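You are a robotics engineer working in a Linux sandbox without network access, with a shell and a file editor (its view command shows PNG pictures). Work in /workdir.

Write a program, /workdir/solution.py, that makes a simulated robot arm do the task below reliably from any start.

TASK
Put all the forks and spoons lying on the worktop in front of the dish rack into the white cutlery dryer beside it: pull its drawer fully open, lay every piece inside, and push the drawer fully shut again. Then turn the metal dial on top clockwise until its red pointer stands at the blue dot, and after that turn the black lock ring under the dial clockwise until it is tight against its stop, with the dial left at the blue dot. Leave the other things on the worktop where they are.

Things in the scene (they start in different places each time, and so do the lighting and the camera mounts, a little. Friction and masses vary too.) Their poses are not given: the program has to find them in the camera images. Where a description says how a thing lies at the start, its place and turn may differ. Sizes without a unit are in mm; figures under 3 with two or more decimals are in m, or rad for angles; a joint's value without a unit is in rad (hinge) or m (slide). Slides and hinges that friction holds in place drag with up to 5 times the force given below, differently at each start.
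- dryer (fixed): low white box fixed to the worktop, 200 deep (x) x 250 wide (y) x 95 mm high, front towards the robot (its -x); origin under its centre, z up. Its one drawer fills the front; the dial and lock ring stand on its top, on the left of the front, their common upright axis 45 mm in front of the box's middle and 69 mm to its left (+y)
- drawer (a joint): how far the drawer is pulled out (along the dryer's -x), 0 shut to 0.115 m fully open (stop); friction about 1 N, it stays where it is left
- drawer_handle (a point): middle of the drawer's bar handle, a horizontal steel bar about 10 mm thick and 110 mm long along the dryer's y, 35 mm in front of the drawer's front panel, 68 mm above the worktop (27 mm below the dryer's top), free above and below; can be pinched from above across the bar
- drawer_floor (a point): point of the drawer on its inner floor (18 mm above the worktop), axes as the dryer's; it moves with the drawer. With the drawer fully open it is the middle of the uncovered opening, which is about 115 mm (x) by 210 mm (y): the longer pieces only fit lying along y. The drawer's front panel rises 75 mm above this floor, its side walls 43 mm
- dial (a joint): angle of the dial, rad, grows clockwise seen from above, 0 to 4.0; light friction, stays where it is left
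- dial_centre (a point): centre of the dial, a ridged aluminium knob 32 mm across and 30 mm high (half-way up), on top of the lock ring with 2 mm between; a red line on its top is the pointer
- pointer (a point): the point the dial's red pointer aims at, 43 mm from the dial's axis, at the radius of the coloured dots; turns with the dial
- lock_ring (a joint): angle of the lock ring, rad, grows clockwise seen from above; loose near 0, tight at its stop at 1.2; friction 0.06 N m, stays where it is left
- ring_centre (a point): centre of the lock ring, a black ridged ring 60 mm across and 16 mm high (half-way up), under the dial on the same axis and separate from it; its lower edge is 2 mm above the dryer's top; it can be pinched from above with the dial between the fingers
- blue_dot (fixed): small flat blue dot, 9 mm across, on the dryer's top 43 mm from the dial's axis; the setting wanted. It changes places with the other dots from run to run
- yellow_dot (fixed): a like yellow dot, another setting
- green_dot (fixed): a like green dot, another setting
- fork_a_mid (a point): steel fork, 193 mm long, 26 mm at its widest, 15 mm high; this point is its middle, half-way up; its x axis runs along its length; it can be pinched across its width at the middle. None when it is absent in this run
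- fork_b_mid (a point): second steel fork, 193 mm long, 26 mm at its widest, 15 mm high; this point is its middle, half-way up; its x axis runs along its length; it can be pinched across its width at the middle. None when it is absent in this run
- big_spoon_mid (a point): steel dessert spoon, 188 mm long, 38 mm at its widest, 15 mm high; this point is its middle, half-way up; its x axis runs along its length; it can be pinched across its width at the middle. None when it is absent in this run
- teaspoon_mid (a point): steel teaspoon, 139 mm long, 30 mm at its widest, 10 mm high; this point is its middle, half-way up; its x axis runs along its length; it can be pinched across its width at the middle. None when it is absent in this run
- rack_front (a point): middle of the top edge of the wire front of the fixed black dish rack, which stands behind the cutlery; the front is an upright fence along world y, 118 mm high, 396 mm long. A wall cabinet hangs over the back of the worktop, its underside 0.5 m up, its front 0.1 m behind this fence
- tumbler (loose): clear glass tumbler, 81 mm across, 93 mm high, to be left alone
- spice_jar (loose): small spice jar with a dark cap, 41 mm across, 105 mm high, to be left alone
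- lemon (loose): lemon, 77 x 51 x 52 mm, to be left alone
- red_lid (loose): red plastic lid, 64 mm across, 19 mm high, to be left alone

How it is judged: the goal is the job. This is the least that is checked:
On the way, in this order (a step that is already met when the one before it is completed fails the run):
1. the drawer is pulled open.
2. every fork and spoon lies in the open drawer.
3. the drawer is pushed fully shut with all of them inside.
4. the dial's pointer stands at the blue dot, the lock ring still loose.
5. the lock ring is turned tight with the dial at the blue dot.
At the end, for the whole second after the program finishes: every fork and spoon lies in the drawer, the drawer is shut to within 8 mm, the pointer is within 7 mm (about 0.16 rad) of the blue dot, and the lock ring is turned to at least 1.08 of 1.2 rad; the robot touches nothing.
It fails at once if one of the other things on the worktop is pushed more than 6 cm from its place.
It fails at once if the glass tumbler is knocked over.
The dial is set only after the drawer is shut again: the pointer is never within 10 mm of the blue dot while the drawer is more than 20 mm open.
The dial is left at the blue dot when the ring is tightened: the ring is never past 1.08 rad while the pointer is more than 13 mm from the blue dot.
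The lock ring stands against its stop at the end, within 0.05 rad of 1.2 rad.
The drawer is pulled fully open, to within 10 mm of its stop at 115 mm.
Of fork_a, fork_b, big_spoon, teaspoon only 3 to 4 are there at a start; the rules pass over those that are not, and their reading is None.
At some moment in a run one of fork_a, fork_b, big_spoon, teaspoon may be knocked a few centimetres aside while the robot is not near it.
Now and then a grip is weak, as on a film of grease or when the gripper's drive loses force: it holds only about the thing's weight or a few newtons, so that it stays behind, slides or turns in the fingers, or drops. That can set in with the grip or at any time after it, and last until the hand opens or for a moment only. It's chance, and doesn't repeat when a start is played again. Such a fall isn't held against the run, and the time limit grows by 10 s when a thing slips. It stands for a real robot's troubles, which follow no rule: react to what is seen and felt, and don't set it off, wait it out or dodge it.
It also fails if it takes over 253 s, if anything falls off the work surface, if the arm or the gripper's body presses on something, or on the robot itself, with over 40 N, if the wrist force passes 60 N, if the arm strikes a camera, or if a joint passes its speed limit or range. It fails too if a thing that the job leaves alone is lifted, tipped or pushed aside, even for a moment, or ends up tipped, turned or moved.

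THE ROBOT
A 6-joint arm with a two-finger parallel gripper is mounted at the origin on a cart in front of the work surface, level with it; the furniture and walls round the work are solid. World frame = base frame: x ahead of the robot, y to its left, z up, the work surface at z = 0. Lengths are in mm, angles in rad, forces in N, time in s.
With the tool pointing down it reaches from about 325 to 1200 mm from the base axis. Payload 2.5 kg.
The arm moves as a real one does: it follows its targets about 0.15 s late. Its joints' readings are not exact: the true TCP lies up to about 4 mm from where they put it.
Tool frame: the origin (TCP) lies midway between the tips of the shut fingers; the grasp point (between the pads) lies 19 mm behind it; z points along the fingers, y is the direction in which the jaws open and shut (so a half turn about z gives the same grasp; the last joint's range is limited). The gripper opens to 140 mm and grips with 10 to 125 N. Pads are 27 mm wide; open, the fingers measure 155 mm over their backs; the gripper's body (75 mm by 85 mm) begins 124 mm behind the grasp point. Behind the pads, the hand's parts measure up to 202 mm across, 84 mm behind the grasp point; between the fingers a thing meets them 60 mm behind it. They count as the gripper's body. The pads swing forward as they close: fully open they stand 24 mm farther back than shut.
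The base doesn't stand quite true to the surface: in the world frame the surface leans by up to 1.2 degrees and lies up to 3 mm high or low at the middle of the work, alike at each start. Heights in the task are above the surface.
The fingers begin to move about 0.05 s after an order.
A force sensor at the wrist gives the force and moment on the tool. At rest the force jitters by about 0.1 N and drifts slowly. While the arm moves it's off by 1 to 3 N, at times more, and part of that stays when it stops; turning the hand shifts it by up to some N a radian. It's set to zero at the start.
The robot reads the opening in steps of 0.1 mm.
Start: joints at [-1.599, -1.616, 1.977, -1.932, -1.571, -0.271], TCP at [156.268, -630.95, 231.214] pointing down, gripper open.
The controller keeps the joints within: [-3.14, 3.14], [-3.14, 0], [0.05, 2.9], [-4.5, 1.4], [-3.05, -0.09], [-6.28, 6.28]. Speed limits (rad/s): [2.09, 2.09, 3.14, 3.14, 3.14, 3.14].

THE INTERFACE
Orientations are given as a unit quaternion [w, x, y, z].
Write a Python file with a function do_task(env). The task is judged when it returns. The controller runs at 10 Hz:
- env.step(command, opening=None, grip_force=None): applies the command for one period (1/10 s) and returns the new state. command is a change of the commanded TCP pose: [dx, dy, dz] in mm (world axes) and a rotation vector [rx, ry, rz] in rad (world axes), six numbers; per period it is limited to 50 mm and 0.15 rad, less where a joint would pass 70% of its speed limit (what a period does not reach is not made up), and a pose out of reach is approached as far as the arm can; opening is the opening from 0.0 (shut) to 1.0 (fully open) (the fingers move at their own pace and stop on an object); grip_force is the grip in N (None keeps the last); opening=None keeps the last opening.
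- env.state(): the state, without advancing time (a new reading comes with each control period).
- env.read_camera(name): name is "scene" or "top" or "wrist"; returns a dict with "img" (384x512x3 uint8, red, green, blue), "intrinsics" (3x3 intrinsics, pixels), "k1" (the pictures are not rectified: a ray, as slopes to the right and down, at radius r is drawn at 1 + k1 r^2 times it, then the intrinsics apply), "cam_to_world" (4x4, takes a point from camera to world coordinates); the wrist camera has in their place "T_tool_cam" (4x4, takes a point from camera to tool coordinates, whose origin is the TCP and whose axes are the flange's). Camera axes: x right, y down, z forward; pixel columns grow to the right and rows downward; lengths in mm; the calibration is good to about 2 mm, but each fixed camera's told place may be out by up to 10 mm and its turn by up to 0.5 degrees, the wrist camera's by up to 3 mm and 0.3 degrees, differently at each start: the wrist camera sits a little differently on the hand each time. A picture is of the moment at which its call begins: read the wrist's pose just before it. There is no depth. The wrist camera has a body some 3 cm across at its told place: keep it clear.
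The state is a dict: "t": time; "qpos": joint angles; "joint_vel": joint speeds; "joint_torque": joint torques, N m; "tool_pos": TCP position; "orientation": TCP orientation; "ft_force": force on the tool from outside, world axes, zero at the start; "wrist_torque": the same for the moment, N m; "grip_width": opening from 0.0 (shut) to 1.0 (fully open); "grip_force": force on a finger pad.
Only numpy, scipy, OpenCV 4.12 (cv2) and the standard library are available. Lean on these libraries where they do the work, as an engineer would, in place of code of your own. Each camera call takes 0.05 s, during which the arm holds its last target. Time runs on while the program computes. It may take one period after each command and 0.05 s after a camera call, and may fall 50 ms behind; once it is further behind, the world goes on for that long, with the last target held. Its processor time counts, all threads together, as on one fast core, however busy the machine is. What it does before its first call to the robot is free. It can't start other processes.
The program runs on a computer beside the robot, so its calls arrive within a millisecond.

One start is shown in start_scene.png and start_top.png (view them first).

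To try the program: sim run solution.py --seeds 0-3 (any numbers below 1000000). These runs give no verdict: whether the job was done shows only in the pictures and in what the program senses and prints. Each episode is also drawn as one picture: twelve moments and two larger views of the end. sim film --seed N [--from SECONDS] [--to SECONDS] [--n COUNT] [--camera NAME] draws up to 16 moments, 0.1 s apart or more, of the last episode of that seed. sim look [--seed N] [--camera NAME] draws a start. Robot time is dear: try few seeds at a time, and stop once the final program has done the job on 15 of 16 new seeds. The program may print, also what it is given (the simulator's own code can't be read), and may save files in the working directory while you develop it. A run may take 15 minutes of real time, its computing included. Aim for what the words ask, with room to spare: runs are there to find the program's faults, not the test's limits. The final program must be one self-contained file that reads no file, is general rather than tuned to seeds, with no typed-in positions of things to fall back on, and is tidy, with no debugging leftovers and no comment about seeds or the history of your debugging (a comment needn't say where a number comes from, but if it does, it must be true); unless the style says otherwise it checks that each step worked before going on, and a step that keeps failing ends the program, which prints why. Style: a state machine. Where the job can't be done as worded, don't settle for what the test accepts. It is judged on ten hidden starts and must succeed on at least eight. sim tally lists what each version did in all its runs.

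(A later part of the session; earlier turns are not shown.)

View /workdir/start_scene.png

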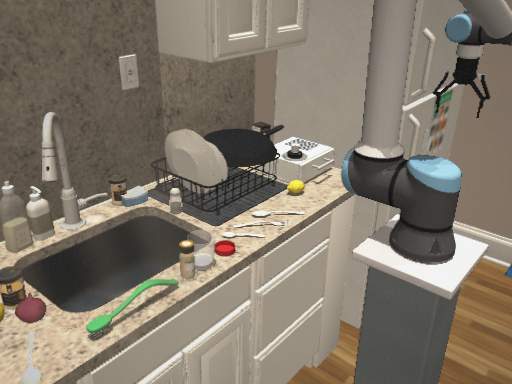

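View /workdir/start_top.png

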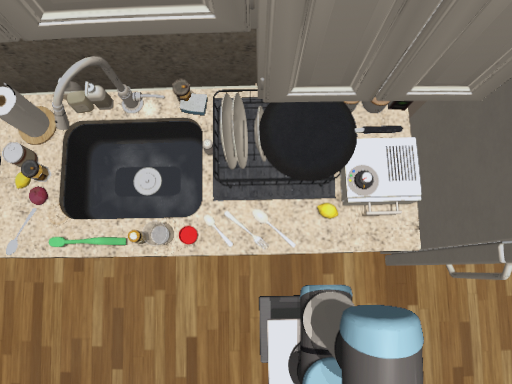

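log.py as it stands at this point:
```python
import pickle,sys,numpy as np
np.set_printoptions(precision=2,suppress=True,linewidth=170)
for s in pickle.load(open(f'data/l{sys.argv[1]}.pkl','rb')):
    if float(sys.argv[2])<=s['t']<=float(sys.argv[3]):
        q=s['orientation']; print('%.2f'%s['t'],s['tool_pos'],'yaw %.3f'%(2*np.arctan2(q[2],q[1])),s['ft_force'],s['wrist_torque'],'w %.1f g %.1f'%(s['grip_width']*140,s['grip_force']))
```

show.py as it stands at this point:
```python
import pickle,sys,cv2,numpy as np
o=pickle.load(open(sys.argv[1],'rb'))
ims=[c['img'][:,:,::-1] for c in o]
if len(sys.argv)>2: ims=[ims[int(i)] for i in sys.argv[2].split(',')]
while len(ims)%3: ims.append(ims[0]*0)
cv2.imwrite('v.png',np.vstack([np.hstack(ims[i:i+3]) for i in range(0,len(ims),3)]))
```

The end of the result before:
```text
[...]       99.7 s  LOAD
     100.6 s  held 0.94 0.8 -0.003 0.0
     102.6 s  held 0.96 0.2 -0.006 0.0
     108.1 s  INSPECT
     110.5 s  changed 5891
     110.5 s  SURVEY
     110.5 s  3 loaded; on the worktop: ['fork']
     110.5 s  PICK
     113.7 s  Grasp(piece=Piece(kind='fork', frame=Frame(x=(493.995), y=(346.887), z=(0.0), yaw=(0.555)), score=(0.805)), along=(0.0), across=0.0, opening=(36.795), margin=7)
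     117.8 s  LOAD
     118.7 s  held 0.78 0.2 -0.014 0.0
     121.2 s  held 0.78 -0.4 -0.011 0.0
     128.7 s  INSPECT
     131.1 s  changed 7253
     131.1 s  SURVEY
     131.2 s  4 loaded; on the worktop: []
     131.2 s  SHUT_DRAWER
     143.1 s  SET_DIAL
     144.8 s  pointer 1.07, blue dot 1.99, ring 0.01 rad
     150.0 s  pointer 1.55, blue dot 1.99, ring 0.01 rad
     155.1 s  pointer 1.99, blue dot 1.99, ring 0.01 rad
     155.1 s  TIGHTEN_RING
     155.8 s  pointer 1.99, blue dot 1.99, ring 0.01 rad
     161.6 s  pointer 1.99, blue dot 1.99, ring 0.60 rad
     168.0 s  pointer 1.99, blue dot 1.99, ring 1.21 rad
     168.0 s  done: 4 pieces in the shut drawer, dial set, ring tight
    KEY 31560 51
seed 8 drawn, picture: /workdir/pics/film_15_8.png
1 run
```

View /workdir/pics/film_15_8.png

```bash
cd /workdir; python3 log.py 31560 163.3 166.6; python3 log.py 31560 138.5 140.8;python3 log.py 31560 126 128.2; python3 - <<'E'
import pickle
for i,c in enumerate(pickle.load(open('data/r31560.pkl','rb'))): print(i,c['name'][0],round(c['t'],1),end=' | ')
E
python3 show.py data/r31560.pkl 22,25,28,31,33,36,37,39,-1
```

View /workdir/v.png

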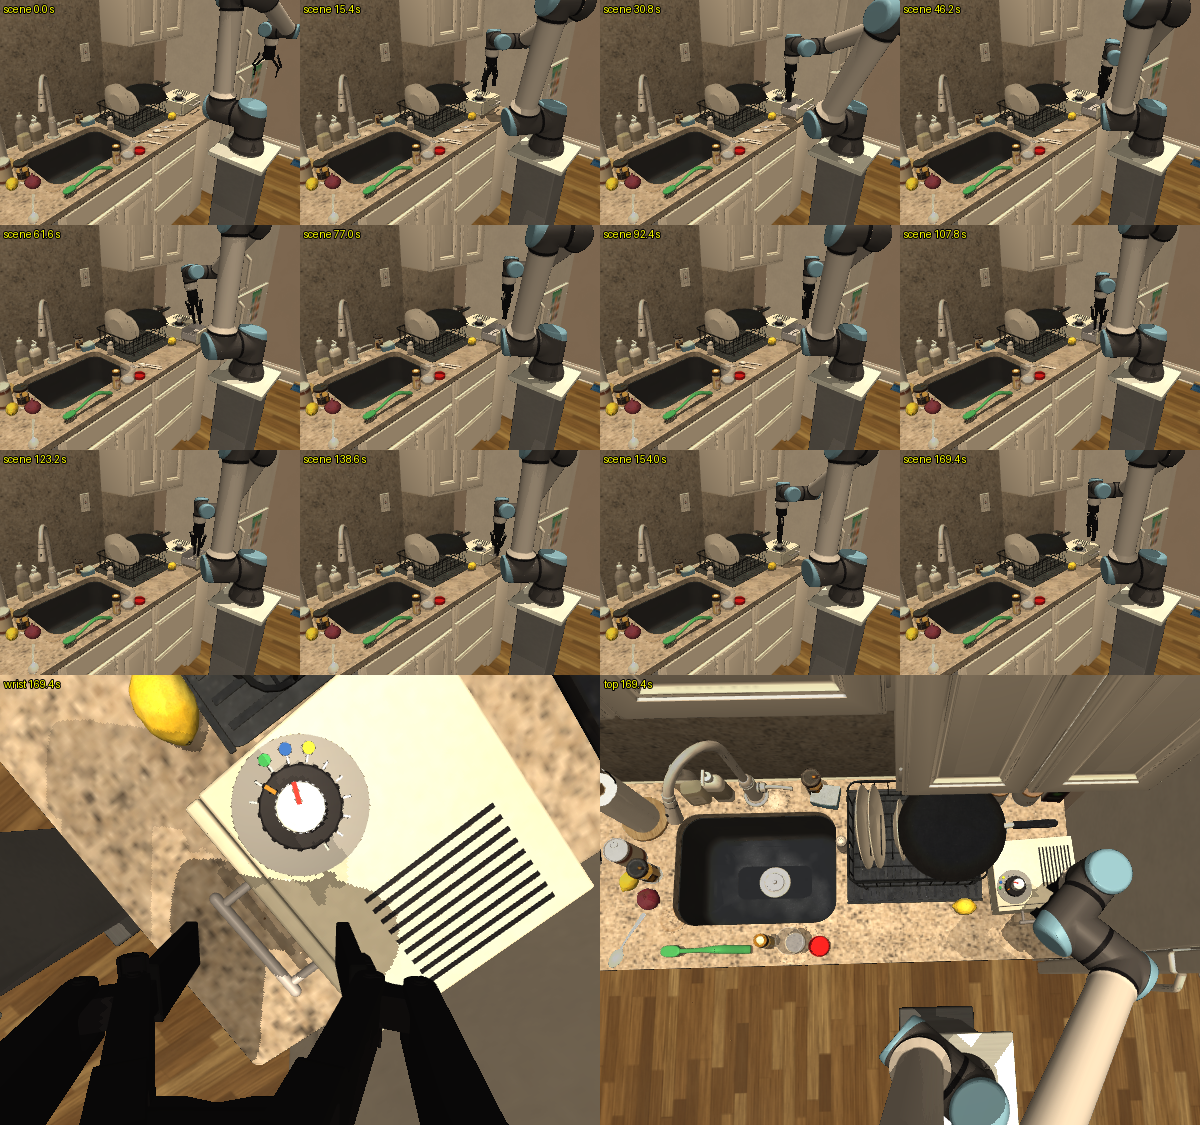

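```text
163.38 [ 580.02 -166.02  107.13] yaw 1.268 [ 5.42  3.69 -0.39] [ 0.03  0.04 -0.  ] w 80.0 g 0.0
163.47 [ 580.05 -166.04  103.66] yaw 1.268 [ 5.35  4.27 -0.19] [ 0.02  0.04 -0.  ] w 80.0 g 0.0
163.57 [ 580.11 -166.08  102.55] yaw 1.268 [ 5.5   4.61 -0.21] [ 0.03  0.03 -0.  ] w 80.0 g 0.0
163.68 [ 580.17 -166.1   102.34] yaw 1.268 [ 5.43  4.58 -0.07] [0.03 0.03 0.  ] w 80.0 g 0.0
163.78 [ 580.19 -166.12  102.3 ] yaw 1.268 [ 5.47  4.59 -0.27] [ 0.03  0.03 -0.01] w 70.0 g 0.0
163.88 [ 580.46 -166.24  102.64] yaw 1.268 [3.07 6.3  6.67] [ 0.7   0.72 -0.01] w 57.7 g 35.0
163.97 [ 580.46 -166.23  102.67] yaw 1.268 [3.63 6.07 6.38] [ 0.59  0.55 -0.02] w 57.7 g 35.0
164.07 [ 580.46 -166.23  102.66] yaw 1.264 [3.8  5.91 6.11] [0.53 0.54 0.28] w 57.7 g 35.0
164.18 [ 580.45 -166.23  102.68] yaw 1.234 [4.79 5.76 5.89] [0.43 0.39 0.27] w 57.7 g 35.0
164.28 [ 580.44 -166.22  102.69] yaw 1.190 [5.26 5.5  4.21] [0.33 0.22 0.27] w 57.7 g 34.9
164.38 [ 580.44 -166.21  102.7 ] yaw 1.142 [4.87 4.91 3.77] [0.22 0.07 0.26] w 57.7 g 34.9
164.47 [ 580.43 -166.21  102.72] yaw 1.093 [5.25 3.78 2.82] [ 0.15 -0.06  0.26] w 57.7 g 34.8
164.57 [ 580.43 -166.2   102.72] yaw 1.045 [6.24 4.05 2.15] [ 0.09 -0.17  0.26] w 57.7 g 34.8
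164.68 [ 580.43 -166.21  102.73] yaw 0.996 [6.29 3.84 2.38] [ 0.06 -0.23  0.26] w 57.7 g 34.8
164.78 [ 580.42 -166.21  102.72] yaw 0.947 [6.58 3.32 2.26] [ 0.03 -0.27  0.25] w 57.7 g 34.8
164.88 [ 580.42 -166.2   102.73] yaw 0.898 [6.18 2.76 2.12] [ 0.   -0.31  0.25] w 57.7 g 34.8
164.97 [ 580.42 -166.21  102.74] yaw 0.850 [6.71 3.17 1.38] [-0.01 -0.35  0.24] w 57.7 g 34.8
165.07 [ 580.42 -166.22  102.74] yaw 0.801 [6.74 2.44 1.17] [-0.02 -0.37  0.25] w 57.7 g 34.9
165.18 [ 580.42 -166.23  102.74] yaw 0.756 [6.55 2.55 1.12] [-0.03 -0.36  0.24] w 57.7 g 34.9
165.28 [ 580.42 -166.24  102.75] yaw 0.732 [6.47 2.82 1.18] [-0.02 -0.34  0.24] w 57.7 g 34.9
165.38 [ 580.42 -166.24  102.74] yaw 0.720 [6.62 2.89 1.34] [-0.02 -0.33  0.23] w 57.7 g 34.9
165.47 [ 580.42 -166.25  102.75] yaw 0.711 [6.41 2.52 1.27] [-0.01 -0.33  0.24] w 57.7 g 34.9
165.57 [ 580.42 -166.25  102.74] yaw 0.703 [6.59 2.5  1.22] [-0.01 -0.32  0.24] w 57.7 g 34.9
165.68 [ 580.41 -166.27  102.75] yaw 0.695 [6.56 2.51 1.21] [-0.   -0.31  0.23] w 57.7 g 34.9
165.78 [ 580.42 -166.27  102.75] yaw 0.687 [6.14 2.72 1.38] [ 0.   -0.3   0.23] w 57.6 g 34.9
165.88 [ 580.41 -166.28  102.74] yaw 0.679 [6.31 2.6  0.84] [ 0.   -0.3   0.23] w 57.6 g 34.9
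165.97 [ 580.42 -166.28  102.76] yaw 0.671 [6.2  2.53 0.89] [-0.03 -0.29  0.44] w 57.6 g 34.9
166.07 [ 580.41 -166.29  102.76] yaw 0.663 [6.41 2.35 1.06] [-0.07 -0.26  0.71] w 57.6 g 34.9
166.18 [ 580.25 -166.19  102.57] yaw 0.656 [5.48 2.22 0.29] [ 0.05  0.04 -0.04] w 67.6 g 0.0
166.28 [ 580.25 -166.24  102.61] yaw 0.653 [5.34 2.1  0.14] [ 0.03  0.04 -0.03] w 79.9 g 0.0
166.38 [ 580.25 -166.25  102.61] yaw 0.652 [5.46 2.2  0.23] [ 0.03  0.04 -0.04] w 80.0 g 0.0
166.47 [ 580.14 -166.18  102.97] yaw 0.652 [ 5.72  2.08 -0.36] [ 0.03  0.04 -0.03] w 80.0 g 0.0
166.57 [ 579.96 -166.09  106.7 ] yaw 0.652 [ 6.3   2.03 -1.1 ] [ 0.03  0.05 -0.04] w 80.0 g 0.0
138.53 [ 475.62 -241.84   57.  ] yaw 1.630 [ 1.09  5.34 -0.15] [-0.01  1.28  0.13] w 9.6 g 21.2
138.62 [ 476.21 -241.81   57.01] yaw 1.630 [ 1.1   5.54 -0.02] [-0.01  1.28  0.13] w 9.6 g 21.2
138.72 [ 476.66 -241.78   57.01] yaw 1.630 [0.9 5.3 0.2] [-0.02  1.28  0.13] w 9.6 g 21.2
138.82 [ 477.07 -241.74   57.01] yaw 1.630 [ 0.83  5.46 -0.08] [-0.02  1.28  0.13] w 9.6 g 21.2
138.93 [ 477.47 -241.73   57.02] yaw 1.630 [ 0.95  5.52 -0.17] [-0.03  1.28  0.13] w 9.6 g 21.2
139.03 [ 477.88 -241.7    57.03] yaw 1.630 [ 0.92  5.18 -0.44] [-0.03  1.28  0.13] w 9.6 g 21.2
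139.12 [ 478.28 -241.68   57.04] yaw 1.630 [ 0.76  5.2  -0.3 ] [-0.04  1.28  0.14] w 9.6 g 21.2
139.22 [ 478.68 -241.65   57.04] yaw 1.630 [ 0.81  5.34 -0.17] [-0.03  1.28  0.13] w 9.6 g 21.2
139.32 [ 479.07 -241.63   57.05] yaw 1.630 [ 0.82  5.32 -0.3 ] [-0.02  1.29  0.13] w 9.6 g 21.2
139.43 [ 479.48 -241.6    57.06] yaw 1.630 [ 1.03  5.26 -0.29] [-0.02  1.28  0.13] w 9.6 g 21.2
139.53 [ 479.87 -241.57   57.05] yaw 1.630 [ 1.12  5.3  -0.26] [-0.01  1.28  0.13] w 9.6 g 21.2
139.62 [ 480.28 -241.55   57.06] yaw 1.630 [ 1.12  5.22 -0.25] [-0.    1.28  0.14] w 9.6 g 21.2
139.72 [ 480.52 -241.54   57.04] yaw 1.630 [-4.41  5.86  4.39] [0.24 3.09 0.13] w 9.6 g 21.7
139.82 [ 480.64 -241.54   57.01] yaw 1.630 [-9.7   6.46  9.27] [0.5  4.98 0.12] w 9.6 g 22.2
139.93 [ 480.65 -241.56   57.01] yaw 1.630 [-10.87   6.9   10.46] [0.58 5.4  0.11] w 9.6 g 22.4
140.03 [ 480.61 -241.56   57.14] yaw 1.630 [ 4.85  5.02 -0.04] [0.04 0.01 0.02] w 19.5 g 0.0
140.12 [ 480.51 -241.68   57.3 ] yaw 1.630 [ 4.53  4.96 -0.19] [0.02 0.03 0.02] w 33.9 g 0.0
140.22 [ 480.42 -241.68   57.3 ] yaw 1.630 [4.72 5.06 0.06] [0.02 0.04 0.02] w 34.0 g 0.0
140.32 [ 480.3 -241.6   57.7] yaw 1.630 [ 4.9   5.22 -0.89] [0.04 0.04 0.03] w 34.0 g 0.0
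140.43 [ 480.12 -241.47   61.75] yaw 1.630 [ 5.12  5.88 -1.48] [0.04 0.04 0.02] w 34.0 g 0.0
140.53 [ 479.97 -241.39   71.96] yaw 1.630 [ 5.16  5.79 -0.93] [0.03 0.03 0.01] w 34.0 g 0.0
140.62 [ 479.9  -241.41   86.22] yaw 1.630 [ 4.19  4.7  -0.53] [0.02 0.03 0.01] w 34.0 g 0.0
140.72 [ 479.85 -241.44   99.92] yaw 1.630 [4.97 5.05 1.41] [0.02 0.03 0.02] w 34.0 g 0.0
126.04 [ 478.52 -241.79   43.38] yaw 1.630 [ 4.99  5.6  -0.25] [0.02 0.04 0.01] w 21.1 g 19.7
126.14 [ 478.53 -241.8    42.99] yaw 1.630 [ 4.85  5.42 -0.39] [0.02 0.04 0.02] w 21.1 g 19.7
126.24 [ 478.53 -241.81   42.58] yaw 1.630 [ 5.01  5.43 -0.35] [0.02 0.04 0.02] w 21.1 g 19.7
126.34 [ 478.54 -241.81   42.18] yaw 1.630 [ 4.98  5.51 -0.57] [0.02 0.04 0.02] w 21.1 g 19.7
126.44 [ 478.55 -241.81   41.78] yaw 1.630 [ 4.8   5.42 -0.4 ] [0.02 0.04 0.02] w 21.1 g 19.7
126.54 [ 478.57 -241.82   41.38] yaw 1.630 [ 5.01  5.4  -0.39] [0.02 0.04 0.02] w 21.1 g 19.7
126.64 [ 478.57 -241.83   40.98] yaw 1.630 [ 4.66  5.46 -0.51] [0.02 0.04 0.02] w 21.1 g 19.7
126.74 [ 478.57 -241.83   40.58] yaw 1.630 [ 4.71  5.56 -0.53] [0.03 0.04 0.01] w 21.1 g 19.7
126.84 [ 478.58 -241.83   40.18] yaw 1.630 [ 4.7   5.54 -0.34] [0.03 0.04 0.02] w 21.1 g 19.7
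126.94 [ 478.59 -241.83   39.78] yaw 1.630 [ 4.49  5.4  -0.67] [0.03 0.03 0.01] w 21.1 g 19.7
127.04 [ 478.6  -241.84   39.39] yaw 1.630 [ 4.62  5.46 -0.58] [0.03 0.03 0.02] w 21.1 g 19.7
127.14 [ 478.6  -241.84   38.98] yaw 1.630 [ 4.66  5.11 -0.48] [0.03 0.03 0.02] w 21.1 g 19.7
127.24 [ 478.6  -241.84   38.58] yaw 1.630 [ 4.46  5.36 -0.25] [0.03 0.03 0.01] w 21.1 g 19.7
127.34 [ 478.61 -241.85   38.18] yaw 1.630 [ 4.6   5.23 -0.39] [0.02 0.04 0.02] w 21.1 g 19.7
127.44 [ 478.62 -241.86   37.79] yaw 1.630 [ 4.62  5.57 -0.61] [0.02 0.04 0.02] w 21.1 g 19.7
127.54 [ 478.63 -241.86   37.38] yaw 1.630 [ 4.63  5.12 -0.73] [0.03 0.04 0.01] w 21.1 g 19.7
127.64 [ 478.64 -241.87   36.98] yaw 1.630 [ 4.55  5.37 -0.66] [0.03 0.03 0.01] w 21.1 g 19.7
127.74 [ 478.64 -241.87   36.6 ] yaw 1.630 [ 4.46  5.25 -0.88] [0.03 0.03 0.02] w 21.1 g 19.7
127.84 [ 478.64 -241.86   36.33] yaw 1.630 [ 4.51  5.27 -0.81] [0.03 0.03 0.02] w 21.1 g 19.7
127.94 [ 478.65 -241.87   36.25] yaw 1.630 [ 4.64  5.28 -0.49] [0.03 0.03 0.01] w 30.4 g 0.0
128.04 [ 478.67 -241.9    36.25] yaw 1.630 [ 4.53  5.36 -0.47] [0.03 0.04 0.01] w 32.1 g 0.0
128.14 [ 478.68 -241.9    36.26] yaw 1.630 [ 4.59  5.42 -0.39] [0.03 0.04 0.02] w 32.1 g 0.0
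0 t 0.1 | 1 w 4.3 | 2 w 5.6 | 3 w 8.0 | 4 w 10.5 | 5 w 14.4 | 6 w 15.8 | 7 w 16.9 | 8 t 16.9 | 9 w 28.6 | 10 w 29.2 | 11 t 29.3 | 12 w 31.2 | 13 w 39.3 | 14 w 40.5 | 15 w 47.7 | 16 t 47.7 | 17 w 49.9 | 18 w 55.4 | 19 w 56.8 | 20 w 63.8 | 21 t 63.8 | 22 w 66.9 | 23 w 77.5 | 24 t 77.5 | 25 w 80.6 | 26 w 92.2 | 27 t 92.3 | 28 w 95.2 | 29 w 100.6 | 30 w 102.6 | 31 w 110.5 | 32 t 110.5 | 33 w 113.7 | 34 w 118.7 | 35 w 121.2 | 36 w 131.1 | 37 t 131.2 | 38 w 143.1 | 39 w 143.2 | 40 w 144.8 | 41 w 149.0 | 42 w 150.0 | 43 w 154.1 | 44 w 155.1 | 45 w 155.2 | 46 w 155.8 | 47 w 160.6 | 48 w 161.6 | 49 w 167.0 | 50 w 168.0 |
```

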